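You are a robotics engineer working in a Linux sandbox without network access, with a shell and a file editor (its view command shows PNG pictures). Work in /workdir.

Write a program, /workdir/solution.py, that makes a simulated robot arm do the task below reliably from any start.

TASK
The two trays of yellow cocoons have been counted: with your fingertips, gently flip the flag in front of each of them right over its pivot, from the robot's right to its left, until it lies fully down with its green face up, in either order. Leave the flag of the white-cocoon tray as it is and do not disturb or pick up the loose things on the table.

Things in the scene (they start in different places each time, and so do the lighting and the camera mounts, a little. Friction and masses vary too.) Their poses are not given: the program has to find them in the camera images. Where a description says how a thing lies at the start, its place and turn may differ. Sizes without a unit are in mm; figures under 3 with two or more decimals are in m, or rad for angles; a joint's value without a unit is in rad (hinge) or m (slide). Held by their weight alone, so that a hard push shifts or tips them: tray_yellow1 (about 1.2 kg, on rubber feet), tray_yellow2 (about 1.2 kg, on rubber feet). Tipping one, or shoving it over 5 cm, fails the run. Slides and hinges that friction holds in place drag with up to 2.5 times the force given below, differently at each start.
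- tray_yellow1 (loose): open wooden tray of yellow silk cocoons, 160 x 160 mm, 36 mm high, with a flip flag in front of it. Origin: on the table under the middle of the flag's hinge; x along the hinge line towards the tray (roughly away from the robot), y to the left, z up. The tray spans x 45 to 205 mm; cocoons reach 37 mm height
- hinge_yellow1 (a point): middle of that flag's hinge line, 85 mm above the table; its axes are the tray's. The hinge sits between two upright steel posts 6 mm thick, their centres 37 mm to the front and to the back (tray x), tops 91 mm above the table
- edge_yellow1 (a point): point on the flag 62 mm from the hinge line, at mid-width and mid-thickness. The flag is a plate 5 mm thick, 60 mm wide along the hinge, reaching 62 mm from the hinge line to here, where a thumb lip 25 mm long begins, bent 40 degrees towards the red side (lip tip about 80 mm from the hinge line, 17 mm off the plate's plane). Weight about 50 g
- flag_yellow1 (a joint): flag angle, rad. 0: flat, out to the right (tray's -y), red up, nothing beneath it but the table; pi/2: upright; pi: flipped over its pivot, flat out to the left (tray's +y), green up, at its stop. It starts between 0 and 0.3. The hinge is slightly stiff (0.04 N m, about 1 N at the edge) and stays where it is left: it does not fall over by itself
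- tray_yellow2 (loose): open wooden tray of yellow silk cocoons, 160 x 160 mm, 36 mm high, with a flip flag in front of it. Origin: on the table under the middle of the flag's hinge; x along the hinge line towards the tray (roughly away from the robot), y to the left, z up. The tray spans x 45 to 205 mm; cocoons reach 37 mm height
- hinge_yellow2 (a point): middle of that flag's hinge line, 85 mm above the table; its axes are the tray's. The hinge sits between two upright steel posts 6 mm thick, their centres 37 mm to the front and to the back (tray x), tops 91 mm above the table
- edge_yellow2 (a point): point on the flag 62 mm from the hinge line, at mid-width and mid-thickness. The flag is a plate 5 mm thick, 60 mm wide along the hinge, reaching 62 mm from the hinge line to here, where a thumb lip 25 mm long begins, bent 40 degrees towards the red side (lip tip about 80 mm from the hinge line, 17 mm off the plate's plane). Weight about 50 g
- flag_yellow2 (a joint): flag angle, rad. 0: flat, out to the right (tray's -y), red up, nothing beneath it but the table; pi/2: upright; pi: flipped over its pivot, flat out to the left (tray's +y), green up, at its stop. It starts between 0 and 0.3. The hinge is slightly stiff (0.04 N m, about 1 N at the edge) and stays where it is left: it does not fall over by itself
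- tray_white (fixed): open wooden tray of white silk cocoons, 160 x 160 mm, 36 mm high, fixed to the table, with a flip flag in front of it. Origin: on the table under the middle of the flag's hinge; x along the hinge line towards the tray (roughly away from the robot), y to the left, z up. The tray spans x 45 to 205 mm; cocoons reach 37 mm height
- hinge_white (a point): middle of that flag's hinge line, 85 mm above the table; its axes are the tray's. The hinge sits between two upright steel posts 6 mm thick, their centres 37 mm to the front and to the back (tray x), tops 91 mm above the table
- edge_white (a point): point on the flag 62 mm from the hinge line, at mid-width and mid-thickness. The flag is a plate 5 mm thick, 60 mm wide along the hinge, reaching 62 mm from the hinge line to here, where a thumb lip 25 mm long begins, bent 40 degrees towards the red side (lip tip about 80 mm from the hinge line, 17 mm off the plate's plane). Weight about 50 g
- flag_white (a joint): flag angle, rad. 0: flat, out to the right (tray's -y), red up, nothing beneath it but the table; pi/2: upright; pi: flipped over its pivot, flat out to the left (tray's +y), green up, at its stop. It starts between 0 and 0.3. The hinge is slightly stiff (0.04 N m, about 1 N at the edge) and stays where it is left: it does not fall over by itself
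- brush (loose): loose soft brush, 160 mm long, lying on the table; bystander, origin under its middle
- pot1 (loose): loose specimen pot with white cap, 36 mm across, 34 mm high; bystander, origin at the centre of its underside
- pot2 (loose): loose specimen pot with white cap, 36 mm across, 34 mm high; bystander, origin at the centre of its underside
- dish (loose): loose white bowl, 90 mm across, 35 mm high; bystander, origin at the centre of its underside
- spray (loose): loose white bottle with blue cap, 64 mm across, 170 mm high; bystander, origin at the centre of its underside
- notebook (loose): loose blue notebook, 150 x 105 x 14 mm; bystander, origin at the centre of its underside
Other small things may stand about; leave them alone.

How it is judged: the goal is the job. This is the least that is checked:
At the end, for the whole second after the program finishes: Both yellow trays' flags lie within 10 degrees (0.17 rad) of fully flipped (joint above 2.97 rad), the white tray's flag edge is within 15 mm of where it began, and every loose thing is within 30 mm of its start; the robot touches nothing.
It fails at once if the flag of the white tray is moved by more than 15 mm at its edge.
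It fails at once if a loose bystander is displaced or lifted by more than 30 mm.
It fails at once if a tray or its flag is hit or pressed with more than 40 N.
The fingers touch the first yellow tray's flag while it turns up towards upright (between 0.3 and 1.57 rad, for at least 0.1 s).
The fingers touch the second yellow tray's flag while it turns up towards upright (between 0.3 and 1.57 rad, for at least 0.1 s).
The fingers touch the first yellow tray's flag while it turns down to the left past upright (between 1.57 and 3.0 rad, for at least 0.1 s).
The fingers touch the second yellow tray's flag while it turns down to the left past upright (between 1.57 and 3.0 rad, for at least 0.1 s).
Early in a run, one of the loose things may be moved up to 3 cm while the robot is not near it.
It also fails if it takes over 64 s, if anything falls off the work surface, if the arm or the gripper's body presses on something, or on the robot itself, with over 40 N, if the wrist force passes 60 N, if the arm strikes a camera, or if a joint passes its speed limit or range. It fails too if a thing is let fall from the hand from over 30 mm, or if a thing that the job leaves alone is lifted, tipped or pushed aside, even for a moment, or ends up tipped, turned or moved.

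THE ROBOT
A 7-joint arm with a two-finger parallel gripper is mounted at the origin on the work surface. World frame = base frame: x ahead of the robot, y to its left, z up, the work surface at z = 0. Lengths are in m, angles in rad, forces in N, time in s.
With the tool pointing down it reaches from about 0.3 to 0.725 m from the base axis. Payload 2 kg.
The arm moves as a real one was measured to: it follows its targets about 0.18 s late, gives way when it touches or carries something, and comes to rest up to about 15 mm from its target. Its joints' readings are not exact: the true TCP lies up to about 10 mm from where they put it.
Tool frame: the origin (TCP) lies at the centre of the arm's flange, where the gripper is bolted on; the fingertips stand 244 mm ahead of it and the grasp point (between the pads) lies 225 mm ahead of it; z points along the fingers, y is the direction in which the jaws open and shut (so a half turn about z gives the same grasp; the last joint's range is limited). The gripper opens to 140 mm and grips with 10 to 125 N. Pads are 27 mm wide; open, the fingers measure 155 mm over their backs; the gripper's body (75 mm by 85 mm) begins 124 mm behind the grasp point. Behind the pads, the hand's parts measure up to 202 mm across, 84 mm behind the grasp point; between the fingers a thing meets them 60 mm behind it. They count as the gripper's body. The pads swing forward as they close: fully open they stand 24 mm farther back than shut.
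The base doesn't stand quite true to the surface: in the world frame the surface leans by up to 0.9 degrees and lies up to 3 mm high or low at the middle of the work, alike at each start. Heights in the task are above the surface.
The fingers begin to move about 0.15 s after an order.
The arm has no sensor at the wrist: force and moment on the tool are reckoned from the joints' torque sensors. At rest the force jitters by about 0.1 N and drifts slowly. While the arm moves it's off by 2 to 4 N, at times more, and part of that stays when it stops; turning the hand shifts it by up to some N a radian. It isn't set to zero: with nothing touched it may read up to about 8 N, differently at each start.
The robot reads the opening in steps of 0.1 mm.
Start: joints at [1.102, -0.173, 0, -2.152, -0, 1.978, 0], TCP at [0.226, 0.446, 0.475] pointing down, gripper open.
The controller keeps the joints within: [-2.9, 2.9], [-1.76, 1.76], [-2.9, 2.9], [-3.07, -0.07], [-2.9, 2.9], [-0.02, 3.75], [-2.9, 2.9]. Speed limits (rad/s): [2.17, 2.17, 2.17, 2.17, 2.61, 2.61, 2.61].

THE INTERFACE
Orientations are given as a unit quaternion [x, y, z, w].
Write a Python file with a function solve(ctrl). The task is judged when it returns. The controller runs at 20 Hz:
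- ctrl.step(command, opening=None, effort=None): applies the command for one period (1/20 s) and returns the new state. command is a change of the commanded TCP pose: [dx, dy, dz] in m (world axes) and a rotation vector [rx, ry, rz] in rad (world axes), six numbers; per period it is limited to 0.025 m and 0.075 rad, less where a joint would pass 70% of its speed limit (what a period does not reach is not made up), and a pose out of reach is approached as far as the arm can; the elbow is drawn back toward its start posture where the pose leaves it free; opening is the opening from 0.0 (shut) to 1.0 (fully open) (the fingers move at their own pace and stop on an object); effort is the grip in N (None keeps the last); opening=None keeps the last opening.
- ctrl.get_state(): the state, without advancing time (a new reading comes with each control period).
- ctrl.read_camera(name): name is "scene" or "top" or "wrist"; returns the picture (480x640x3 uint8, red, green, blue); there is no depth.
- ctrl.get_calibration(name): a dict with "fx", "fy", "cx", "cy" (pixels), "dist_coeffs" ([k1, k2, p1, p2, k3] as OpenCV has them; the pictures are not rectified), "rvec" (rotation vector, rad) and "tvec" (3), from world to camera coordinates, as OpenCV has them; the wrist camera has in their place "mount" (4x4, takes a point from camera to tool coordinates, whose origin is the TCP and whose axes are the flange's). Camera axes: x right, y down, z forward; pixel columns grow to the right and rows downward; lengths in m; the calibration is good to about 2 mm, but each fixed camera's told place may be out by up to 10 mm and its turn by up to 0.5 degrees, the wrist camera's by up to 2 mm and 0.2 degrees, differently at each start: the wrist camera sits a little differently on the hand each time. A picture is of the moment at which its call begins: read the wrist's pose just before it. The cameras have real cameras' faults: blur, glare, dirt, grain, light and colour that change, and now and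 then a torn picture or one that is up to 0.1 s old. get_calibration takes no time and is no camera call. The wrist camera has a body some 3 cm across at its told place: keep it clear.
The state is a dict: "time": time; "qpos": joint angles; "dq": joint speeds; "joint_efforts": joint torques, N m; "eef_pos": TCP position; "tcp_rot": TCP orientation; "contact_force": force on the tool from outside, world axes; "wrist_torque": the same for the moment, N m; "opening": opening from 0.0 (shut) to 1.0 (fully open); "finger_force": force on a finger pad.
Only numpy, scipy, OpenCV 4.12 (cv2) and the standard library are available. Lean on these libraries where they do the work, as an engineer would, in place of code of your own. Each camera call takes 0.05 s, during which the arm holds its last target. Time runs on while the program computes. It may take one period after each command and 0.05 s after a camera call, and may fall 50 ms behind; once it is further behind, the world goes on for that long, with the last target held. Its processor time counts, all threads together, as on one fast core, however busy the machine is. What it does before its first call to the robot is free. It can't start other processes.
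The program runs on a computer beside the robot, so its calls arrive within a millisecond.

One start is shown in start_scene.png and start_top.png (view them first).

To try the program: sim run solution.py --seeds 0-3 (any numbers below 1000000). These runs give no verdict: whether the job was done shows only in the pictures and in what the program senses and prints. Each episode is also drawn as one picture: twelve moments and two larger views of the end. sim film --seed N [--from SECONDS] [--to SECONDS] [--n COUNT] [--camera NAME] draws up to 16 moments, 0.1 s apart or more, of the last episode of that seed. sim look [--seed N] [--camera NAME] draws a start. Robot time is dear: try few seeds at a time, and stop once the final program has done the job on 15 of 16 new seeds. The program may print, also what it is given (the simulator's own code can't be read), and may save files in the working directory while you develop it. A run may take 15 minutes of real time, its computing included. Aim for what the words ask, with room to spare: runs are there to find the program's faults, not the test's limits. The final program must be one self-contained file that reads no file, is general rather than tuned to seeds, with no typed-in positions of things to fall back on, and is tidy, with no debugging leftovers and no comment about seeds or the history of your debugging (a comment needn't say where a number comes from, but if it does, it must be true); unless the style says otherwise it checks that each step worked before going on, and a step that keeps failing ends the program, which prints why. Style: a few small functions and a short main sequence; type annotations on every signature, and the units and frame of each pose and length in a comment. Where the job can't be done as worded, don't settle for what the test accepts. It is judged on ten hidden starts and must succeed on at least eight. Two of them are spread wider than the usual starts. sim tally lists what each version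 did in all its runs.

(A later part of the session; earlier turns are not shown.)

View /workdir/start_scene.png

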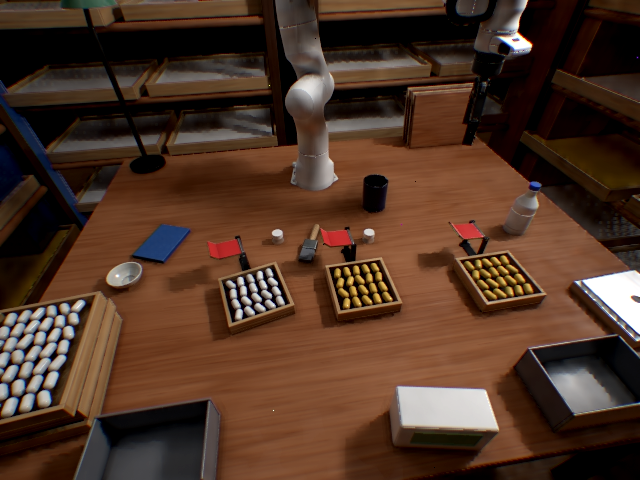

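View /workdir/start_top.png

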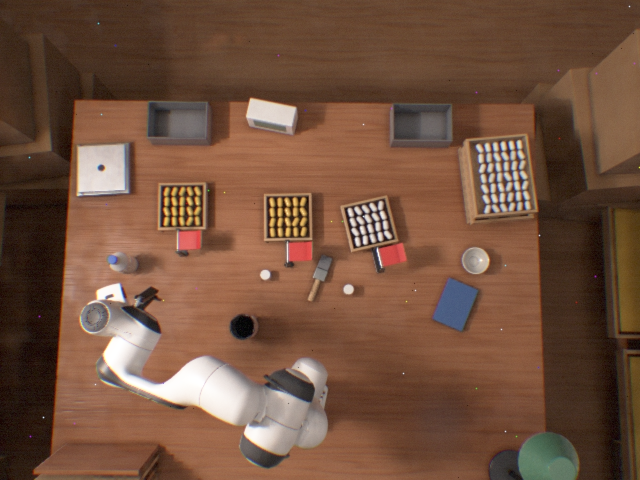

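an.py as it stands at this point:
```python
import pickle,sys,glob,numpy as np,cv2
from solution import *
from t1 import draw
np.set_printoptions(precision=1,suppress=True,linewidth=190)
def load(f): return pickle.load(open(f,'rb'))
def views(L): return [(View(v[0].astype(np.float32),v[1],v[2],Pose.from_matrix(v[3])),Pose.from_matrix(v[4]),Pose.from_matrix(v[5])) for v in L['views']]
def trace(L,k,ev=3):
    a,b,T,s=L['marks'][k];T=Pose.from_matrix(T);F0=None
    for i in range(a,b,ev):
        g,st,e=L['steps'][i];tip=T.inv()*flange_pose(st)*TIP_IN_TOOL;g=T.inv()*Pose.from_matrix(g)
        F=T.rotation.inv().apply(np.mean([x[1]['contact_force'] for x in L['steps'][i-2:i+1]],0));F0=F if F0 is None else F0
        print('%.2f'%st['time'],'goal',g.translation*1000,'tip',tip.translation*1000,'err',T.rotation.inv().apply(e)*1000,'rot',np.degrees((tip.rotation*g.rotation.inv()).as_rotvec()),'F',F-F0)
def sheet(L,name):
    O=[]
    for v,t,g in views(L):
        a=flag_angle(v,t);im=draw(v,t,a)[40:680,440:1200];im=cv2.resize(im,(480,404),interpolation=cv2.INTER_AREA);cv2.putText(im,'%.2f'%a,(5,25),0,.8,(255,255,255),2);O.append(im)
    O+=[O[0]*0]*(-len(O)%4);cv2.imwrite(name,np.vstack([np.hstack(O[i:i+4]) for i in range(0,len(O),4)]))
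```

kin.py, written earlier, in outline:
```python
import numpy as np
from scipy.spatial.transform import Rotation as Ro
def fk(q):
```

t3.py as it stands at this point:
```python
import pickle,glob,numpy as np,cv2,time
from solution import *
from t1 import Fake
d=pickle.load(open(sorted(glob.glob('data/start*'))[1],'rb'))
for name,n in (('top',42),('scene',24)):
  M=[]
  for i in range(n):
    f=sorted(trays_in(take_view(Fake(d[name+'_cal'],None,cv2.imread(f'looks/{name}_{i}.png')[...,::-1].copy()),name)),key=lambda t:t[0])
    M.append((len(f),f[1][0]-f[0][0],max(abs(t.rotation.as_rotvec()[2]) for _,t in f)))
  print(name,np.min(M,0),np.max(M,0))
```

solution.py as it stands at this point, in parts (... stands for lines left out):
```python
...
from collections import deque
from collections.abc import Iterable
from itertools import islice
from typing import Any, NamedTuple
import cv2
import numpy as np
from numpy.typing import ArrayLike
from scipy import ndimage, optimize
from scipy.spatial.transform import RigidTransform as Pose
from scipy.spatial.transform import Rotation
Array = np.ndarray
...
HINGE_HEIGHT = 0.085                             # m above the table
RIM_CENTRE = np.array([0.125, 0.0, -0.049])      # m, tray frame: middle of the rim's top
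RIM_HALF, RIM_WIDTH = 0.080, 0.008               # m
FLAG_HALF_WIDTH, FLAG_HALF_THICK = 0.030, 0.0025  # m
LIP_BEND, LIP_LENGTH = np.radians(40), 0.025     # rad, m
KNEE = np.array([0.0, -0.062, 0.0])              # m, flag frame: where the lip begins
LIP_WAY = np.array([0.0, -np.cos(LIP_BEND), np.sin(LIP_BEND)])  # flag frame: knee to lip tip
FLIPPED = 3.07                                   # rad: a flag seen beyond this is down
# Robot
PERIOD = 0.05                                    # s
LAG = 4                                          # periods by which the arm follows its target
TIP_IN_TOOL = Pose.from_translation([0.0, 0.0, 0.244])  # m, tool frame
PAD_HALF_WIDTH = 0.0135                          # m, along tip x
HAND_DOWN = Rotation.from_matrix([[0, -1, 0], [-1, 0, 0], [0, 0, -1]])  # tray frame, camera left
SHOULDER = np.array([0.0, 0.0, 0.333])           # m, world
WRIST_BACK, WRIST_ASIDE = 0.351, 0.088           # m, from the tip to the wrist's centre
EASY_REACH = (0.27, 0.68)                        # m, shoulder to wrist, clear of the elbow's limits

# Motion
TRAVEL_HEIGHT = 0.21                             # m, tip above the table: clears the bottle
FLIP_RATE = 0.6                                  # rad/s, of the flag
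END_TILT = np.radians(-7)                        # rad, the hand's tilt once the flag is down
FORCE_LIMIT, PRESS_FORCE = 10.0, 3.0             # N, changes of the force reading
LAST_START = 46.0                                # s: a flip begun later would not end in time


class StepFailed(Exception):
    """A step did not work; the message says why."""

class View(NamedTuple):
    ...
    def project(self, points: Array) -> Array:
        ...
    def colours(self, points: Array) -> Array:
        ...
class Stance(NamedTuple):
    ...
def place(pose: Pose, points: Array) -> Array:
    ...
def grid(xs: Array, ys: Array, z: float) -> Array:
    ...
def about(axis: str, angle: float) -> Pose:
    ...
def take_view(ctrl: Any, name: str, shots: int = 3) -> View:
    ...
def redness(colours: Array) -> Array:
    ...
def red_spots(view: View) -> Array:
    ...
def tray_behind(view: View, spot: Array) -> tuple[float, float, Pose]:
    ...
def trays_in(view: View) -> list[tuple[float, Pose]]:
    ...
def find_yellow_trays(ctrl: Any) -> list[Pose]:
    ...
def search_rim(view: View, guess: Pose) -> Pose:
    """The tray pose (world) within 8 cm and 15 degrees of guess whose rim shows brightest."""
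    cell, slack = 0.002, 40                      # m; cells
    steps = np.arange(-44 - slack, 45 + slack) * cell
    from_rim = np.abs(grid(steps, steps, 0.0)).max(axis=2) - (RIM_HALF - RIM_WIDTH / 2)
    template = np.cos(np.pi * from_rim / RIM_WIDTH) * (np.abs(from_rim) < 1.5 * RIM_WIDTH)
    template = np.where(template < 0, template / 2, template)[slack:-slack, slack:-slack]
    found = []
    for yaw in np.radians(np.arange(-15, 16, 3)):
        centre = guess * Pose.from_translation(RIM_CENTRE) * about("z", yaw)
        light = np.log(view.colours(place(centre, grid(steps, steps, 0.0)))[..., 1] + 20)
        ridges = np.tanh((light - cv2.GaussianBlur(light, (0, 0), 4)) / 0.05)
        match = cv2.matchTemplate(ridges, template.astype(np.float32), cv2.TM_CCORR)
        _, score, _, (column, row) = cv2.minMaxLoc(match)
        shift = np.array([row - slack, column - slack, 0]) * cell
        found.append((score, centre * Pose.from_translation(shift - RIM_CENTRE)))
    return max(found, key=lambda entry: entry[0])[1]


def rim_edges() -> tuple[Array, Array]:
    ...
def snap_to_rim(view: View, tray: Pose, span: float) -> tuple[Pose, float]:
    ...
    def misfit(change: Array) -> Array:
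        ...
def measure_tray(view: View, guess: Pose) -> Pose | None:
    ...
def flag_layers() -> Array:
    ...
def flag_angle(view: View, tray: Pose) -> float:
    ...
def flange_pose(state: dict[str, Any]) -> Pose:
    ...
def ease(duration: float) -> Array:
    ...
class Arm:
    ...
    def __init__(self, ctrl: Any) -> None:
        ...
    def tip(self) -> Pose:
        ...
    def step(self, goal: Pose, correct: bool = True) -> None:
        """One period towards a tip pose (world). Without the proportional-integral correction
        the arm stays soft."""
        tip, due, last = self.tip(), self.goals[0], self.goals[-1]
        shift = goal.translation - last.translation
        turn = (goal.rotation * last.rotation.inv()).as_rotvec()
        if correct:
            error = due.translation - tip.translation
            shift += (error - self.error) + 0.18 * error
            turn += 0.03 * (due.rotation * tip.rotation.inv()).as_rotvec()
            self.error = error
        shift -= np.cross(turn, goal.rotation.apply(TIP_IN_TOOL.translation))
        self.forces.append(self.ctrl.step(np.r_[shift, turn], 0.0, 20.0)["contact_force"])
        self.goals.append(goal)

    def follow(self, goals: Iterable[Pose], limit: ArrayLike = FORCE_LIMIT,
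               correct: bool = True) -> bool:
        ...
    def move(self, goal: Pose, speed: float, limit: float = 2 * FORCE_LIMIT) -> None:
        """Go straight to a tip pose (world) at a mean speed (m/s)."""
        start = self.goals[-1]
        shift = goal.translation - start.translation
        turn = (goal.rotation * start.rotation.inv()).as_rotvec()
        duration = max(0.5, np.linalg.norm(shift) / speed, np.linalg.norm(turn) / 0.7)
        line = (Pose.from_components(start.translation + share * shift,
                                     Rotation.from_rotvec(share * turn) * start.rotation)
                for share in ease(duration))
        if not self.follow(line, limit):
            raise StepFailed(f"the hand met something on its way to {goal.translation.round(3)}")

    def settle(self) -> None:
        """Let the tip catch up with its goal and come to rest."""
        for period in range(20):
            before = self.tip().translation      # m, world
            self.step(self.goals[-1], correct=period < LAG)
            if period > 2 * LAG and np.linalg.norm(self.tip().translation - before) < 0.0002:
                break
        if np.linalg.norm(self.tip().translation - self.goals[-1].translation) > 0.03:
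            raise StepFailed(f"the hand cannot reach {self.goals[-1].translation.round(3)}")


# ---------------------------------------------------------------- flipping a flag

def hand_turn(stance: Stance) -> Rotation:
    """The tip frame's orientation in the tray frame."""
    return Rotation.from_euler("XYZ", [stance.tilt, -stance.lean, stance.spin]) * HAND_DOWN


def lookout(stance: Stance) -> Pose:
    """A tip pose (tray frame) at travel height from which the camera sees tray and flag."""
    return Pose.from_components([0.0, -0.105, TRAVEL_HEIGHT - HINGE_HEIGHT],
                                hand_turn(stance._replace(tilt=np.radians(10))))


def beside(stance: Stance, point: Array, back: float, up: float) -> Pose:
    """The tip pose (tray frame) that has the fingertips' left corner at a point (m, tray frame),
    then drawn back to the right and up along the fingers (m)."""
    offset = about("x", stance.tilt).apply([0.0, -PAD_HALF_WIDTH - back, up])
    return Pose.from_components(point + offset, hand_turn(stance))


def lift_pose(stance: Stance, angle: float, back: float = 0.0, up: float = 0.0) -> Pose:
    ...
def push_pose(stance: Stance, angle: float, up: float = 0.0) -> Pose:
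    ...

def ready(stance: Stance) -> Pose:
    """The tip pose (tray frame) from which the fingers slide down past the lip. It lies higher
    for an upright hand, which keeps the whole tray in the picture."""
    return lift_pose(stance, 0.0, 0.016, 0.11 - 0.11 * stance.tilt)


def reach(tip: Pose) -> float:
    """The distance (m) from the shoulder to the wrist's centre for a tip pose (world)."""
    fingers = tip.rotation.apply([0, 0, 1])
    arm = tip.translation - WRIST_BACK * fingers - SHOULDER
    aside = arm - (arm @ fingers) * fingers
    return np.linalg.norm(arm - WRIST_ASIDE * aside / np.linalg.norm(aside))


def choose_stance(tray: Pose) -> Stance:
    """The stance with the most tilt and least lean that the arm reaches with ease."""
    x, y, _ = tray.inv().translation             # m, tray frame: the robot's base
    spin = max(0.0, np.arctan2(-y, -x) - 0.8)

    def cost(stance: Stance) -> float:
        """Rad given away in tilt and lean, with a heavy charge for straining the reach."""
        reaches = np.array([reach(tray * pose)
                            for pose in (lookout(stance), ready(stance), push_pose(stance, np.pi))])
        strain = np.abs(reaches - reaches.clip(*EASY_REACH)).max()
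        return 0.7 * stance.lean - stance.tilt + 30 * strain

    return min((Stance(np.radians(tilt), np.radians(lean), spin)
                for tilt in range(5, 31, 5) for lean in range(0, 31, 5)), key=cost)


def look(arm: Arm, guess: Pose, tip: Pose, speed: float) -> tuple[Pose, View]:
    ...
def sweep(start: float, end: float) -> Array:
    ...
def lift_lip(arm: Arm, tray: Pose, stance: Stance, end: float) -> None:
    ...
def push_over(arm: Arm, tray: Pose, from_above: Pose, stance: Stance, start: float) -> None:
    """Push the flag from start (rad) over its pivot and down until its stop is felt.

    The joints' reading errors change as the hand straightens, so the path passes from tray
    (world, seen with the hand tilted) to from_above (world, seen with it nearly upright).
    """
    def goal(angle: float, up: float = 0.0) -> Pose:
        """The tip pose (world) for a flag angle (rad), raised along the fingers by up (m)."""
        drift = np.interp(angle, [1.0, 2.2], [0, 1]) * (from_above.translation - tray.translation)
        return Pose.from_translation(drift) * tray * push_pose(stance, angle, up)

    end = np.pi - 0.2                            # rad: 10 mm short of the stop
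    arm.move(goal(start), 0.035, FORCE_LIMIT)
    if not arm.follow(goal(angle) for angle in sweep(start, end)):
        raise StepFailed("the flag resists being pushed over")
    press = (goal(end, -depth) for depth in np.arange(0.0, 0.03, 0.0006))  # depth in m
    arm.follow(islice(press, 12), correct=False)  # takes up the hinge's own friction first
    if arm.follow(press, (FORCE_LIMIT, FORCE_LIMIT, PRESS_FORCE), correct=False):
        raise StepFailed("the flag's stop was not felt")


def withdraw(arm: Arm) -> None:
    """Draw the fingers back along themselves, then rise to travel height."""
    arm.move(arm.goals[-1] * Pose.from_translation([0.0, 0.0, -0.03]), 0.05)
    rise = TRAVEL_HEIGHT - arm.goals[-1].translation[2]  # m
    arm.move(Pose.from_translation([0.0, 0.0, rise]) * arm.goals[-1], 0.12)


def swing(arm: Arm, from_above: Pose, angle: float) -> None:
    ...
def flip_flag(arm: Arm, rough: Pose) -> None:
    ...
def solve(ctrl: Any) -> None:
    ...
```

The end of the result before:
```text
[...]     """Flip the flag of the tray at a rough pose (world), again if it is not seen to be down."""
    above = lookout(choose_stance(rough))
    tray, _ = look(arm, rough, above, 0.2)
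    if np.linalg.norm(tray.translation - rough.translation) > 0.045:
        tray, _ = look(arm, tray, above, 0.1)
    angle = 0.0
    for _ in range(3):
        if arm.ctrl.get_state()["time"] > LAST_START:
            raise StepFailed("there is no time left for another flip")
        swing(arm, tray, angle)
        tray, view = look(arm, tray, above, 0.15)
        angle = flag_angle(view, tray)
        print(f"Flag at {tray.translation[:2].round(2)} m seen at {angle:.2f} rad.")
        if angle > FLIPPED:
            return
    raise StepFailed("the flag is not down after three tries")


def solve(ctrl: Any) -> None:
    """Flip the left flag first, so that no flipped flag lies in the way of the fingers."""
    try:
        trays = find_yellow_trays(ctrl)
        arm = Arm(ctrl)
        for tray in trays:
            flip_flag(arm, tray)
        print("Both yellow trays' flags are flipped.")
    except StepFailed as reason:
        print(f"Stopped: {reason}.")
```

```bash
cd /workdir; python3 -c "
from an import *
np.set_printoptions(precision=2)
lim=np.array([2.17]*4+[2.61]*3)
for f in sorted(glob.glob('data/run*'))[4:]:
    L=load(f);S=[s[1] for s in L['steps']];F=np.array([s['contact_force'] for s in S]);F=ndimage.uniform_filter1d(F,4,axis=0);T=np.array([s['time'] for s in S])
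    dq=np.abs([s['dq'] for s in S])/lim;i,j=np.unravel_index(dq.argmax(),dq.shape);a=L['marks'][0][0]
    Q=np.array([s['qpos'] for s in S]);import kin
    zs=[min((Pose.from_matrix(m[2]).inv()*flange_pose(s)*TIP_IN_TOOL).apply([.0135,0,0])[2]+.085 for s in S[m[0]:m[1]]) for m in L['marks']]
    print('first move dF %.1f'%np.abs(F[:a]-F[0]).max(),'swing ptp',[round(float(np.ptp(F[m[0]+45:m[1]-70],axis=0).max()),1) for m in L['marks']],'speed %.2f j%d t=%.1f'%(dq.max(),j+1,T[i]),'jmargin %.2f'%np.minimum(Q-kin.LO,kin.HI-Q).min(),'lowest',np.array(zs)*1000)
"
```

```text
first move dF 3.7 swing ptp [6.8, 5.4] speed 0.41 j7 t=35.8 jmargin 0.62 lowest [53.64 53.56]
first move dF 3.6 swing ptp [3.9, 5.7] speed 0.66 j4 t=37.2 jmargin 0.78 lowest [54.03 62.  ]
first move dF 5.4 swing ptp [4.6, 6.2] speed 0.61 j4 t=36.9 jmargin 0.37 lowest [52.21 53.23]
first move dF 2.2 swing ptp [5.8, 4.1] speed 0.38 j7 t=35.9 jmargin 0.79 lowest [53.79 52.34]
first move dF 2.0 swing ptp [6.6, 4.4] speed 0.66 j4 t=37.2 jmargin 0.70 lowest [52.47 51.33]
first move dF 3.6 swing ptp [4.3, 5.1] speed 0.65 j2 t=19.6 jmargin 0.18 lowest [57.   53.67]
first move dF 7.3 swing ptp [3.5, 3.4, 5.1] speed 0.67 j4 t=47.0 jmargin 0.47 lowest [54.06 97.08 62.69]
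```

```bash
cd /workdir; python3 - <<'E'
s=open('solution.py').read()
s=s.replace("* arm.goals[-1], 0.12)","* arm.goals[-1], 0.08)")
s=s.replace("    arm.follow(islice(press, 12), correct=False)  # takes up the hinge's own friction first\n    if arm.follow(press,","    arm.follow(islice(press, 12), correct=False)  # takes up the hinge's own friction first\n    if arm.follow(press,")
s=s.replace("WRIST_BACK, WRIST_ASIDE = 0.351, 0.088           # m, from the tip to the wrist's centre","WRIST_BACK, WRIST_ASIDE = 0.351, 0.088           # m, tip to wrist centre: along, across fingers")
s=s.replace("    steps = np.arange(-44 - slack, 45 + slack) * cell\n","    steps = np.arange(-44 - slack, 45 + slack) * cell  # m, from the middle of the rim\n")
s=s.replace("        shift = goal.translation - last.translation\n        turn = (goal.rotation * last.rotation.inv()).as_rotvec()\n","        shift = goal.translation - last.translation  # m, world\n        turn = (goal.rotation * last.rotation.inv()).as_rotvec()  # rad, world\n")
s=s.replace("Go straight to a tip pose (world) at a mean speed (m/s).","Go straight to a tip pose (world) at a mean speed (m/s), within a force limit (N).")
s=s.replace("    spin = max(0.0, np.arctan2(-y, -x) - 0.8)\n","    spin = max(0.0, np.arctan2(-y, -x) - 0.8)    # rad\n")
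s=s.replace("The stance with the most tilt and least lean that the arm reaches with ease.","The stance with most tilt and least lean that the arm reaches with ease; tray in world.")
open('solution.py','w').write(s)
E
awk 'length>100{print FILENAME": "FNR}' solution.py; sim run solution.py --seeds 100-103
```

```text
seed 100: ran (40.85 s, 1.0 s of it while the program computed)
  peaks (forces smoothed over 0.04 s; joint_speed as a share of its limit): {'wrist_N': 5.69, 'joint_speed': 0.37}
  printed:
    Flag at [0.57 0.22] m seen at 3.15 rad.
    Flag at [ 0.57 -0.28] m seen at 3.14 rad.
    Both yellow trays' flags are flipped.
seed 101: ran (41.27 s, 0.77 s of it while the program computed)
  peaks (forces smoothed over 0.04 s; joint_speed as a share of its limit): {'wrist_N': 8.03, 'joint_speed': 0.65}
  printed:
    Flag at [0.45 0.01] m seen at 3.15 rad.
    Stopped: the hand cannot reach [ 0.509 -0.494  0.213].
seed 102: ran (40.29 s, 0.99 s of it while the program computed)
  peaks (forces smoothed over 0.04 s; joint_speed as a share of its limit): {'wrist_N': 8.44, 'joint_speed': 0.59}
  printed:
    Flag at [ 0.51 -0.07] m seen at 3.15 rad.
    Flag at [ 0.53 -0.34] m seen at 3.15 rad.
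    Both yellow trays' flags are flipped.
seed 103: ran (22.63 s, 0.43 s of it while the program computed)
  peaks (forces smoothed over 0.04 s; joint_speed as a share of its limit): {'wrist_N': 6.97, 'joint_speed': 0.68}
  printed:
    Stopped: the hand cannot reach [0.549 0.267 0.219].
seed 100 drawn, picture: /workdir/pics/film_20_100.png
seed 101 drawn, picture: /workdir/pics/film_20_101.png
seed 102 drawn, picture: /workdir/pics/film_20_102.png
seed 103 drawn, picture: /workdir/pics/film_20_103.png
4 run
```

```bash
cd /workdir; cat solution.py wrap.txt > dbg.py; sim run dbg.py --seeds 103; python3 -c "
from an import *
np.set_printoptions(precision=2)
L=load(sorted(glob.glob('data/run*'))[-1])
for g,st,e in L['steps'][-95::2]:
    t=flange_pose(st)*TIP_IN_TOOL;g=Pose.from_matrix(g)
    print('%.2f'%st['time'],(g.translation*1000).round(),((t.translation-g.translation)*1000).round(),np.degrees((t.rotation*g.rotation.inv()).as_rotvec()).round(1),st['qpos'],'%.2f'%np.abs(st['dq']).max(),'reach %.3f'%reach(g))
"
```

View /workdir/pics/film_20_101.png

```text
seed 103: ran (22.6 s, 0.45 s of it while the program computed)
  peaks (forces smoothed over 0.04 s; joint_speed as a share of its limit): {'wrist_N': 6.71, 'joint_speed': 0.68}
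  printed:
    t=4.9 moved [ 11.1 -32.4   8.5] [-0.5 -0.8 -0.9] z 93.5
    stance [30.  0.  0.] 0.0
    t=6.9 moved [-5.8  2.6 -3.4] [0.1 0.5 0.5] z 90.0
    Stopped: the hand cannot reach [0.549 0.267 0.219].
    data/run_1799215385037496854.pkl
seed 103 drawn, picture: /workdir/pics/film_21_103.png
1 run
16.60 [574. 402. 102.] [1. 1. 3.] [ 0.3  0.3 -0.1] [ 0.67  0.66 -0.02 -1.3  -0.08  1.87  2.41] 0.01 reach 0.656
16.70 [574. 402. 101.] [1. 1. 4.] [ 0.2  0.3 -0.1] [ 0.67  0.66 -0.02 -1.3  -0.08  1.87  2.41] 0.01 reach 0.656
16.80 [574. 402.  99.] [1. 0. 4.] [ 0.2  0.3 -0.1] [ 0.67  0.67 -0.02 -1.3  -0.08  1.87  2.41] 0.02 reach 0.655
16.90 [574. 401.  98.] [1. 0. 4.] [ 0.1  0.4 -0.1] [ 0.67  0.67 -0.02 -1.3  -0.08  1.87  2.41] 0.02 reach 0.655
17.00 [574. 401.  97.] [ 1. -0.  4.] [ 0.   0.5 -0.1] [ 0.67  0.67 -0.02 -1.3  -0.08  1.87  2.41] 0.01 reach 0.655
17.10 [574. 401.  96.] [ 1. -0.  5.] [-0.   0.5 -0.1] [ 0.67  0.67 -0.03 -1.3  -0.08  1.87  2.41] 0.01 reach 0.654
17.20 [574. 401.  95.] [ 1. -0.  5.] [-0.1  0.5 -0.1] [ 0.67  0.67 -0.03 -1.3  -0.08  1.87  2.41] 0.01 reach 0.654
17.30 [574. 401.  93.] [ 1. -0.  7.] [-0.1  0.5 -0.1] [ 0.67  0.67 -0.03 -1.3  -0.08  1.87  2.41] 0.01 reach 0.654
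17.40 [573. 401.  92.] [1. 0. 8.] [-0.1  0.5 -0.1] [ 0.67  0.67 -0.03 -1.3  -0.08  1.87  2.41] 0.00 reach 0.654
17.50 [573. 400.  91.] [1. 0. 9.] [-0.1  0.5 -0.1] [ 0.67  0.67 -0.03 -1.3  -0.08  1.87  2.41] 0.00 reach 0.653
17.60 [573. 400.  90.] [ 1.  0. 10.] [-0.1  0.5 -0.1] [ 0.67  0.67 -0.03 -1.3  -0.08  1.87  2.41] 0.00 reach 0.653
17.70 [573. 400.  89.] [ 1.  1. 11.] [-0.1  0.5 -0.1] [ 0.67  0.67 -0.03 -1.3  -0.08  1.87  2.41] 0.00 reach 0.653
17.80 [573. 400.  87.] [ 1.  1. 12.] [-0.1  0.5 -0.1] [ 0.67  0.67 -0.03 -1.3  -0.08  1.87  2.41] 0.00 reach 0.652
17.90 [575. 401. 100.] [-0. -0. -1.] [-0. -0.  0.] [ 0.67  0.67 -0.03 -1.3  -0.08  1.87  2.41] 0.00 reach 0.659
18.00 [575. 401. 105.] [-0. -1. -5.] [-0. -0.  0.] [ 0.67  0.67 -0.03 -1.3  -0.08  1.87  2.41] 0.00 reach 0.660
18.10 [575. 402. 113.] [ -0.  -2. -13.] [-0. -0.  0.] [ 0.67  0.67 -0.03 -1.3  -0.08  1.87  2.41] 0.01 reach 0.662
18.20 [575. 403. 121.] [ -0.  -3. -21.] [-0.  -0.1  0. ] [ 0.67  0.67 -0.03 -1.3  -0.08  1.87  2.41] 0.02 reach 0.665
18.30 [575. 404. 127.] [  0.  -3. -24.] [-0.1 -0.1 -0. ] [ 0.67  0.67 -0.03 -1.29 -0.08  1.86  2.41] 0.15 reach 0.667
18.40 [575. 405. 130.] [  1.  -3. -18.] [-0.1 -0.1 -0.1] [ 0.67  0.67 -0.03 -1.27 -0.08  1.84  2.41] 0.30 reach 0.668
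18.50 [575. 405. 132.] [ 2. -1. -7.] [-0.1 -0.2 -0.1] [ 0.67  0.67 -0.03 -1.24 -0.08  1.81  2.41] 0.28 reach 0.668
18.60 [575. 405. 137.] [ 2.  2. -4.] [-0.  -0.4 -0. ] [ 0.68  0.67 -0.03 -1.22 -0.08  1.79  2.41] 0.10 reach 0.669
18.70 [575. 405. 146.] [  2.   3. -10.] [ 0.  -0.4  0. ] [ 0.68  0.67 -0.03 -1.22 -0.08  1.79  2.41] 0.01 reach 0.672
18.80 [575. 405. 157.] [  2.   2. -21.] [-0.  -0.4 -0. ] [ 0.68  0.67 -0.03 -1.22 -0.08  1.79  2.41] 0.03 reach 0.675
18.90 [575. 405. 170.] [  2.  -0. -30.] [-0.2 -0.3 -0.2] [ 0.68  0.66 -0.03 -1.21 -0.08  1.77  2.41] 0.21 reach 0.678
19.00 [575. 405. 182.] [  0.  -2. -29.] [-0.4 -0.2 -0.3] [ 0.68  0.65 -0.03 -1.19 -0.08  1.74  2.41] 0.44 reach 0.682
19.10 [575. 405. 193.] [ -1.  -2. -19.] [-0.4 -0.2 -0.5] [ 0.68  0.65 -0.03 -1.15 -0.08  1.69  2.41] 0.53 reach 0.685
19.20 [575. 405. 202.] [-1. -1. -7.] [-0.3 -0.4 -0.6] [ 0.68  0.64 -0.03 -1.1  -0.08  1.65  2.41] 0.40 reach 0.688
19.30 [575. 405. 208.] [-1. -0. -1.] [-0.2 -0.6 -0.7] [ 0.68  0.64 -0.03 -1.07 -0.08  1.62  2.41] 0.14 reach 0.690
19.40 [575. 405. 210.] [-1. -0. -2.] [-0.2 -0.6 -0.7] [ 0.68  0.64 -0.03 -1.07 -0.08  1.62  2.41] 0.03 reach 0.690
19.50 [574. 400. 210.] [ 0.  4. -4.] [-0.8 -0.4 -0.7] [ 0.68  0.65 -0.04 -1.07 -0.08  1.62  2.41] 0.03 reach 0.685
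19.60 [572. 388. 211.] [ 3. 14. -5.] [-2.3 -0.1 -0.8] [ 0.68  0.65 -0.04 -1.07 -0.08  1.62  2.41] 0.04 reach 0.670
19.70 [569. 370. 212.] [10. 30. -3.] [-4.3  0.1 -1.1] [ 0.68  0.64 -0.04 -1.08 -0.08  1.62  2.41] 0.28 reach 0.648
19.80 [564. 348. 214.] [20. 44. -0.] [-6.2 -0.2 -1.3] [ 0.67  0.6  -0.04 -1.13 -0.08  1.66  2.4 ] 0.79 reach 0.621
19.90 [560. 324. 216.] [29. 55.  4.] [-7.6 -0.4 -1.4] [ 0.64  0.53 -0.04 -1.23 -0.07  1.72  2.38] 1.01 reach 0.594
20.00 [555. 301. 217.] [41. 64. 16.] [-7.8 -1.5 -1.6] [ 0.62  0.45 -0.05 -1.33 -0.05  1.8   2.35] 1.01 reach 0.570
20.10 [552. 283. 218.] [52. 69. 38.] [-6.8 -3.4 -1.8] [ 0.59  0.36 -0.06 -1.43 -0.03  1.87  2.32] 1.02 reach 0.551
20.20 [549. 271. 219.] [58. 66. 61.] [-5.  -5.8 -1.9] [ 0.57  0.26 -0.06 -1.53 -0.    1.95  2.28] 1.08 reach 0.539
20.30 [549. 267. 219.] [60. 56. 75.] [-2.8 -8.2 -1.9] [ 0.55  0.17 -0.07 -1.65  0.02  2.03  2.23] 1.19 reach 0.535
20.40 [549. 267. 219.] [57. 41. 71.] [ -0.9 -10.   -1.8] [ 0.54  0.1  -0.08 -1.77  0.05  2.13  2.19] 1.30 reach 0.535
20.50 [549. 267. 219.] [44. 27. 40.] [-0.3 -9.9 -1.6] [ 0.53  0.05 -0.09 -1.91  0.06  2.22  2.16] 1.40 reach 0.535
20.60 [549. 267. 219.] [ 11.   9. -17.] [-1.7 -6.4 -1.2] [ 0.52  0.04 -0.09 -2.05  0.07  2.28  2.15] 1.45 reach 0.535
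20.70 [549. 267. 219.] [-43. -15. -85.] [-4.4 -0.5 -0.8] [ 0.52  0.03 -0.09 -2.19  0.08  2.31  2.14] 1.34 reach 0.535
20.80 [549. 267. 219.] [ -82.  -33. -127.] [-6.2  3.  -0.6] [ 0.52  0.03 -0.08 -2.29  0.08  2.34  2.14] 0.67 reach 0.535
20.90 [549. 267. 219.] [ -96.  -39. -140.] [-6.6  3.9 -0.5] [ 0.52  0.03 -0.08 -2.34  0.08  2.36  2.14] 0.20 reach 0.535
21.00 [549. 267. 219.] [ -98.  -39. -138.] [-6.5  3.7 -0.5] [ 0.52  0.02 -0.08 -2.35  0.08  2.36  2.14] 0.15 reach 0.535
21.10 [549. 267. 219.] [ -96.  -37. -131.] [-6.1  3.  -0.5] [ 0.52  0.   -0.08 -2.35  0.08  2.36  2.14] 0.13 reach 0.535
21.20 [549. 267. 219.] [ -94.  -36. -127.] [-5.8  2.6 -0.5] [ 0.52 -0.01 -0.08 -2.35  0.08  2.36  2.14] 0.07 reach 0.535
21.30 [549. 267. 219.] [ -95.  -36. -125.] [-5.7  2.5 -0.4] [ 0.52 -0.01 -0.08 -2.35  0.08  2.36  2.14] 0.02 reach 0.535
```

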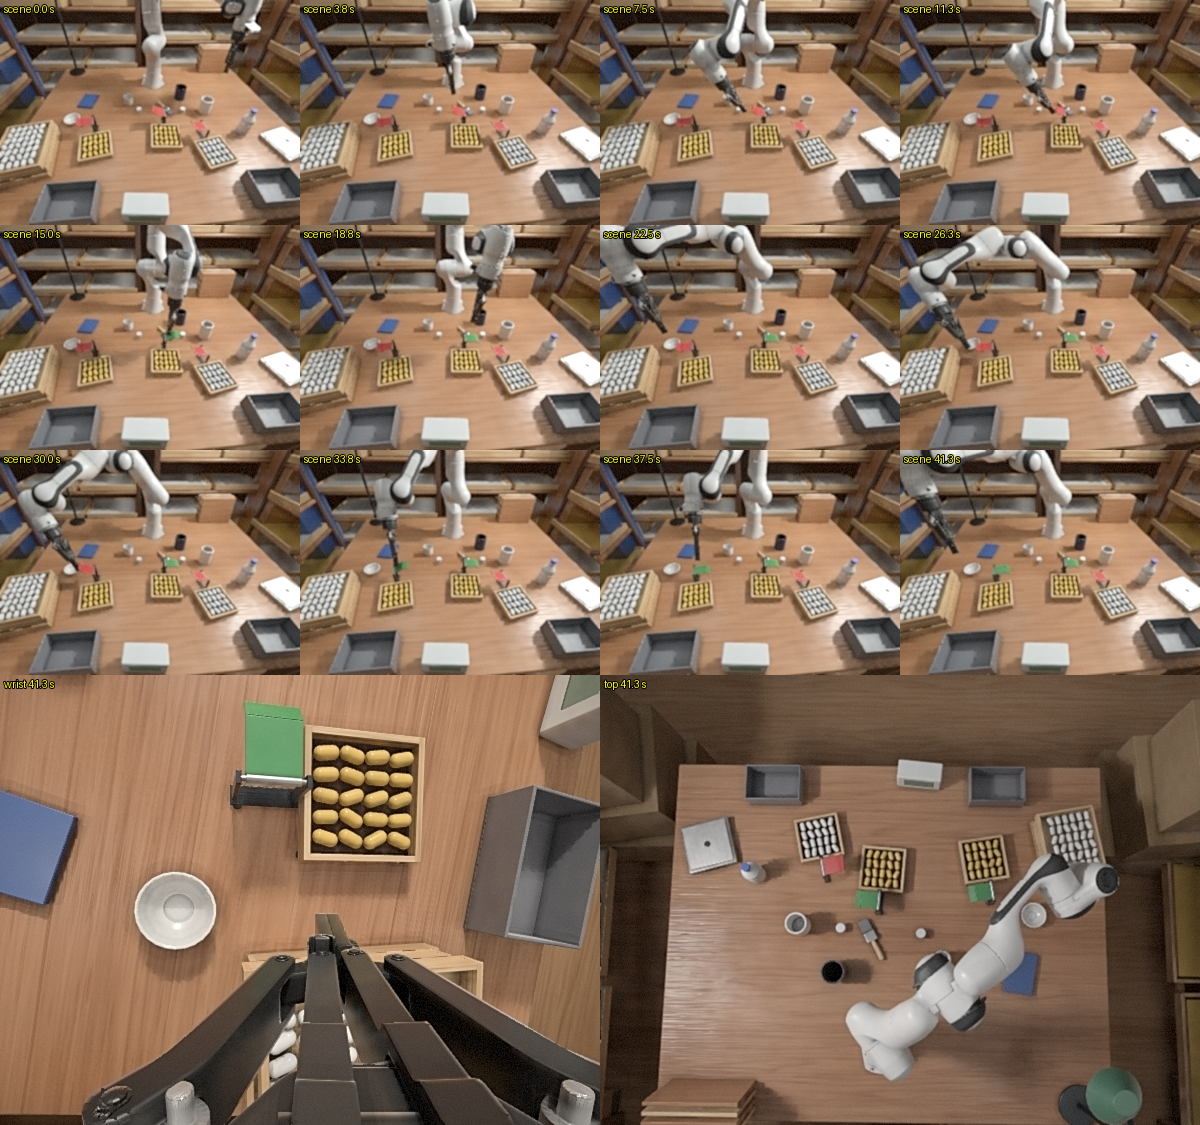

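```bash
cd /workdir; cp solution.py old.py; python3 - <<'E'
s=open('solution.py').read()
i=s.index("def reach(");j=s.index("def choose_stance(")
r=s[i:j];s=s[:i]+s[j:]
s=s.replace("def ease(",r+"def ease(")
s=s.replace('''            error = due.translation - tip.translation
''','''            error = (due.translation - tip.translation).clip(-MAX_ERROR, MAX_ERROR)
''')
s=s.replace('''FORCE_LIMIT, PRESS''','''STRETCH_SPEED = 0.09                             # m/s, of the reach: the elbow stays uncapped
MAX_ERROR = 0.012                                # m: bounds the feedback, so it cannot wind up
FORCE_LIMIT, PRESS''')
s=s.replace('''        duration = max(0.5, np.linalg.norm(shift) / speed, np.linalg.norm(turn) / 0.7)
''','''        duration = max(0.5, np.linalg.norm(shift) / speed, np.linalg.norm(turn) / 0.7,
                       abs(reach(goal) - reach(start)) / STRETCH_SPEED)  # s
''')
i=s.index("    def settle(self");j=s.index("# ---------------------------------------------------------------- flipping")
s=s[:i]+'''    def settle(self) -> None:
        """Let the tip catch up with its goal, then come to rest."""
        goal = self.goals[-1]
        for period in range(50):
            self.step(goal)
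            if period >= LAG - 1 and np.linalg.norm(self.error) < MAX_ERROR:
                break
        else:
            raise StepFailed(f"the hand cannot reach {goal.translation.round(3)}")
        for period in range(16):
            before = self.tip().translation      # m, world
            self.step(goal, correct=False)
            if period > LAG and np.linalg.norm(self.tip().translation - before) < 0.0002:
                break


'''+s[j:]
open('solution.py','w').write(s)
E
cat > sur.py <<'E'
import sys,importlib,numpy as np,kin,io,contextlib
from scipy.spatial.transform import Rotation as Ro
from multiprocessing import Pool
S=importlib.import_module(sys.argv[1]);Pose=S.Pose
LIM=np.array([2.17]*4+[2.61]*3);FR=np.array([.004,.006,.003,.0065,.019,.013,.022])
class C:
    def __init__(s,trays): s.c=kin.Q0.copy();s.q=s.c.copy();s.v=np.zeros(7);s.t=.4;s.peak=0;s.tp=0;s.trays=trays;s.m=9;s.up()
    def up(s):
        T,_=kin.fk(s.q);tip=T[:3,3]+.244*T[:3,2];F=np.zeros(3)
        for t in s.trays:
            p=t.inv().apply(tip)
            if abs(p[0])<.03 and .01<p[1]<.06 and p[2]<.006:F[2]=(.006-p[2])*700
        s.s=dict(time=s.t,eef_pos=T[:3,3],tcp_rot=Ro.from_matrix(T[:3,:3]).as_quat(),contact_force=F)
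    def get_state(s): return s.s
    def step(s,d,o,e):
        T,J=kin.fk(s.c);p=T[:3,3]+d[:3];R=Ro.from_rotvec(d[3:]).as_matrix()@T[:3,:3];q=s.c.copy()
        for k in range(3):
            T,J=kin.fk(q);Ji=J.T@np.linalg.inv(J@J.T+1e-4*np.eye(6))
            q=q+Ji@np.r_[p-T[:3,3],Ro.from_matrix(R@T[:3,:3].T).as_rotvec()]+(k==0)*.02*(np.eye(7)-Ji@J)@(np.eye(7)[2]*-q[2])
        r=max(np.abs((q-s.c)/.05/LIM).max(),np.linalg.norm(d[:3])/.025*.7,np.linalg.norm(d[3:])/.075*.7)
        if r>s.peak:s.peak,s.tp=r,(round(s.t,1),int(np.abs((q-s.c)/LIM).argmax())+1)
        s.c=np.clip(s.c+np.clip(q-s.c,-.035*LIM,.035*LIM),kin.LO,kin.HI);s.m=min(s.m,np.minimum(s.c-kin.LO,kin.HI-s.c).min())
        for k in range(10):
            s.v+=.005*(s.c-s.q-.19*s.v)/.016;s.v=np.sign(s.v)*np.maximum(np.abs(s.v)-.005*FR/.016,0);s.q=s.q+.005*s.v
        s.t+=.05;s.up();return s.s
def run(P):
    trays=[Pose.from_translation([x,y,.085])*S.about('z',a) for x,y,a in sorted(P,key=lambda p:-p[1])];c=C(trays)
    S.find_yellow_trays=lambda c:trays;S.measure_tray=lambda v,g:g;S.flag_angle=lambda v,t:3.14
    def tv(c,n): c.t+=.32;c.up()
    S.take_view=tv;dev=[0];st=S.Arm.step
    def step(a,g,correct=True):
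        dev[0]=max(dev[0],np.linalg.norm(a.tip().translation-a.goals[0].translation));st(a,g,correct)
    S.Arm.step=step;o=io.StringIO()
    with contextlib.redirect_stdout(o):S.solve(c)
    S.Arm.step=st
    return c.peak,c.tp,c.t,dev[0],c.m,o.getvalue().splitlines()[-1][:40]
A=np.load('poses.npy').reshape(-1,3,3);rng=np.random.default_rng(1)
P=[t[np.argsort(t[:,1])][[0,2] if k%2 else [0,1]] for k,t in enumerate(A)]
P+=[np.array([[rng.uniform(.36,.66),rng.uniform(.25,.42),rng.uniform(-.65,.55)],[rng.uniform(.36,.66),rng.uniform(-.42,-.25),rng.uniform(-.65,.55)]]) for _ in range(38)]
with Pool(4) as p:R=p.map(run,P)
np.set_printoptions(precision=2,suppress=True)
print('capped',sum(r[0]>.7 for r in R[:42]),sum(r[0]>.7 for r in R[42:]),'time',np.percentile([r[2] for r in R],[0,50,100]),'fail',sum(not r[5].startswith('Both') for r in R))
for k in np.argsort([-r[0] for r in R])[:14]:print(k,P[k].ravel(),'peak %.2f at %s t %.1f dev %.3f margin %.2f %s'%R[k])
for k,r in enumerate(R):
    if not r[5].startswith('Both') or r[3]>.025 or r[4]<.05:print('!',k,P[k].ravel(),'peak %.2f at %s t %.1f dev %.3f margin %.2f %s'%r)
E
export OMP_NUM_THREADS=1; python3 sur.py old | head -6; python3 sur.py solution
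```

```text
capped 5 20 time [21.09 41.94 43.27] fail 15
50 [ 0.4   0.39  0.17  0.6  -0.39  0.31] peak 13.49 at (41.8, 4) t 42.6 dev 0.334 margin 0.44 Stopped: the hand cannot reach [ 0.628 -
69 [ 0.55  0.37 -0.02  0.45 -0.35  0.48] peak 6.95 at (41.6, 4) t 42.6 dev 0.231 margin 0.59 Stopped: the hand cannot reach [ 0.501 -
78 [ 0.37  0.28  0.16  0.53 -0.39  0.49] peak 6.80 at (41.6, 4) t 42.4 dev 0.312 margin 0.42 Stopped: the hand cannot reach [ 0.581 -
46 [ 0.65  0.37 -0.    0.44 -0.39  0.51] peak 5.95 at (42.2, 4) t 43.2 dev 0.261 margin 0.61 Stopped: the hand cannot reach [ 0.495 -
45 [ 0.42  0.29  0.25  0.44 -0.34  0.53] peak 5.93 at (41.1, 4) t 41.8 dev 0.251 margin 0.66 Stopped: the hand cannot reach [ 0.497 -
Traceback (most recent call last):
  File "/workdir/sur.py", line 4, in <module>
    S=importlib.import_module(sys.argv[1]);Pose=S.Pose
  File "/workdir/solution.py", line 462
    if arm.follow(press, (FORCE_LIMIT, STRETCH_SPEED = 0.09                             # m/s, of the reach: the elbow stays uncapped
                                       ^^^^^^^^^^^^^^^^^^^^
SyntaxError: invalid syntax. Maybe you meant '==' or ':=' instead of '='?
```

```bash
cd /workdir; python3 - <<'E'
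s=open('solution.py').read()
i=s.index("(FORCE_LIMIT, STRETCH_SPEED");j=s.index("FORCE_LIMIT, PRESS",i)
s=s[:i]+"(FORCE_LIMIT, "+s[j:]
open('solution.py','w').write(s)
E
grep -n "arm.follow(press" solution.py; export OMP_NUM_THREADS=1; python3 sur.py solution
```

```text
462:    if arm.follow(press, (FORCE_LIMIT, FORCE_LIMIT, PRESS_FORCE), correct=False):
capped 0 3 time [24.34 42.89 47.97] fail 1
68 [ 0.42  0.32 -0.37  0.61 -0.35  0.52] peak 1.72 at (45.7, 4) t 48.0 dev 0.029 margin 0.21 Both yellow trays' flags are flipped.
78 [ 0.37  0.28  0.16  0.53 -0.39  0.49] peak 0.84 at (25.6, 4) t 43.9 dev 0.014 margin 0.42 Both yellow trays' flags are flipped.
63 [ 0.39  0.28 -0.31  0.45 -0.37  0.04] peak 0.70 at (24.8, 2) t 44.7 dev 0.013 margin 0.21 Both yellow trays' flags are flipped.
9 [ 0.42 -0.35  0.28  0.61  0.17 -0.65] peak 0.65 at (6.4, 7) t 24.3 dev 0.082 margin 0.00 Stopped: the hand cannot reach [0.55  0.
50 [ 0.4   0.39  0.17  0.6  -0.39  0.31] peak 0.63 at (26.3, 4) t 44.2 dev 0.013 margin 0.54 Both yellow trays' flags are flipped.
28 [ 0.6  -0.22  0.3   0.42  0.08  0.3 ] peak 0.59 at (19.1, 7) t 41.0 dev 0.007 margin 0.47 Both yellow trays' flags are flipped.
55 [ 0.61  0.4   0.14  0.43 -0.29 -0.4 ] peak 0.58 at (40.8, 7) t 42.3 dev 0.009 margin 0.74 Both yellow trays' flags are flipped.
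32 [ 0.63 -0.27  0.51  0.6  -0.    0.28] peak 0.58 at (22.5, 7) t 42.8 dev 0.010 margin 0.76 Both yellow trays' flags are flipped.
12 [ 0.58 -0.26 -0.17  0.56  0.01 -0.17] peak 0.58 at (39.3, 7) t 41.0 dev 0.007 margin 0.67 Both yellow trays' flags are flipped.
15 [ 0.44 -0.2  -0.45  0.51  0.21 -0.4 ] peak 0.58 at (40.2, 7) t 41.5 dev 0.008 margin 0.38 Both yellow trays' flags are flipped.
49 [ 0.54  0.29  0.36  0.51 -0.33  0.25] peak 0.57 at (19.8, 7) t 43.4 dev 0.008 margin 0.53 Both yellow trays' flags are flipped.
24 [ 0.58 -0.26 -0.33  0.62  0.04 -0.03] peak 0.57 at (20.7, 7) t 41.2 dev 0.008 margin 0.77 Both yellow trays' flags are flipped.
13 [ 0.56 -0.19  0.03  0.58  0.26  0.24] peak 0.57 at (20.1, 7) t 42.2 dev 0.008 margin 0.89 Both yellow trays' flags are flipped.
19 [ 0.46 -0.33 -0.14  0.53  0.27  0.26] peak 0.57 at (19.6, 7) t 42.7 dev 0.008 margin 0.83 Both yellow trays' flags are flipped.
! 9 [ 0.42 -0.35  0.28  0.61  0.17 -0.65] peak 0.65 at (6.4, 7) t 24.3 dev 0.082 margin 0.00 Stopped: the hand cannot reach [0.55  0.
! 68 [ 0.42  0.32 -0.37  0.61 -0.35  0.52] peak 1.72 at (45.7, 4) t 48.0 dev 0.029 margin 0.21 Both yellow trays' flags are flipped.
```

```bash
cd /workdir; python3 - <<'E'
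s=open('solution.py').read()
a='''        turn = (goal.rotation * start.rotation.inv()).as_rotvec()
        duration'''
assert s.count(a)==1
s=s.replace(a,'''        turn = (goal.rotation * start.rotation.inv()).as_rotvec()  # rad, world
        if self.ctrl.get_state()["qpos"][6] - turn[2] < -2.0:  # the last joint would run out
            turn *= 1 - 2 * np.pi / np.linalg.norm(turn)       # so go round the other way
        duration''')
s=s.replace("        shift = goal.translation - start.translation\n","        shift = goal.translation - start.translation  # m, world\n")
a=s[s.index("    return Pose.from_components([0.0, -0.105"):s.index("def beside(")]
s=s.replace(a,'''    tilt = min(stance.tilt, np.radians(10))
    return Pose.from_components([0.0, -0.075 - 0.17 * tilt, TRAVEL_HEIGHT - HINGE_HEIGHT],
                                hand_turn(stance._replace(tilt=tilt)))


''')
open('solution.py','w').write(s)
E
sed -i 's/for _ in range(38)\]/for _ in range(70)]\nP+=[np.array([[rng.uniform(.34,.74),rng.uniform(-.1,.15),rng.uniform(-.75,.75)],[rng.uniform(.36,.62),rng.uniform(-.42,-.3),rng.uniform(-.75,.6)]]) for _ in range(48)]/; s/\[:14\]/[:6]/' sur.py
export OMP_NUM_THREADS=1; python3 sur.py solution; python3 - <<'E'
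import pickle,glob
from solution import *
c=pickle.load(open(sorted(glob.glob('data/start*'))[1],'rb'))['wrist_cal']
for tilt in (5,10):
    p=lookout(Stance(np.radians(tilt),.5,0));v=View(None,np.array([[c['fx'],0,c['cx']],[0,c['fy'],c['cy']],[0,0,1]]),c['dist_coeffs'],(p*TIP_IN_TOOL.inv()*Pose.from_matrix(c['mount'])).inv())
    u=v.project(rim_edges()[0]);print(tilt,u.min(0).round(),u.max(0).round(),v.project(place(about('x',-np.pi),flag_layers())).reshape(-1,2).min(0).round())
E
```

```text
5 [287.  66.] [413. 224.] [218.  39.]
10 [282.  71.] [412. 225.] [214.  43.]
multiprocessing.pool.RemoteTraceback: 
"""
Traceback (most recent call last):
  File "/workdir/sur.py", line 34, in run
    with contextlib.redirect_stdout(o):S.solve(c)
                                       ~~~~~~~^^^
  File "/workdir/solution.py", line 518, in solve
    flip_flag(arm, tray)
    ~~~~~~~~~^^^^^^^^^^^
  File "/workdir/solution.py", line 496, in flip_flag
    tray, _ = look(arm, rough, above, 0.2)
              ~~~~^^^^^^^^^^^^^^^^^^^^^^^^
  File "/workdir/solution.py", line 425, in look
    arm.move(guess * tip * Pose.from_translation([0.0, 0.0, -back]), speed)
    ~~~~~~~~^^^^^^^^^^^^^^^^^^^^^^^^^^^^^^^^^^^^^^^^^^^^^^^^^^^^^^^^^^^^^^^
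  File "/workdir/solution.py", line 332, in move
    if self.ctrl.get_state()["qpos"][6] - turn[2] < -2.0:  # the last joint would run out
       ~~~~~~~~~~~~~~~~~~~~~^^^^^^^^
KeyError: 'qpos'
"""

The above exception was the direct cause of the following exception:

Traceback (most recent call last):
  File "/workdir/sur.py", line 41, in <module>
    with Pool(4) as p:R=p.map(run,P)
                        ~~~~~^^^^^^^
KeyError: 'qpos'
```

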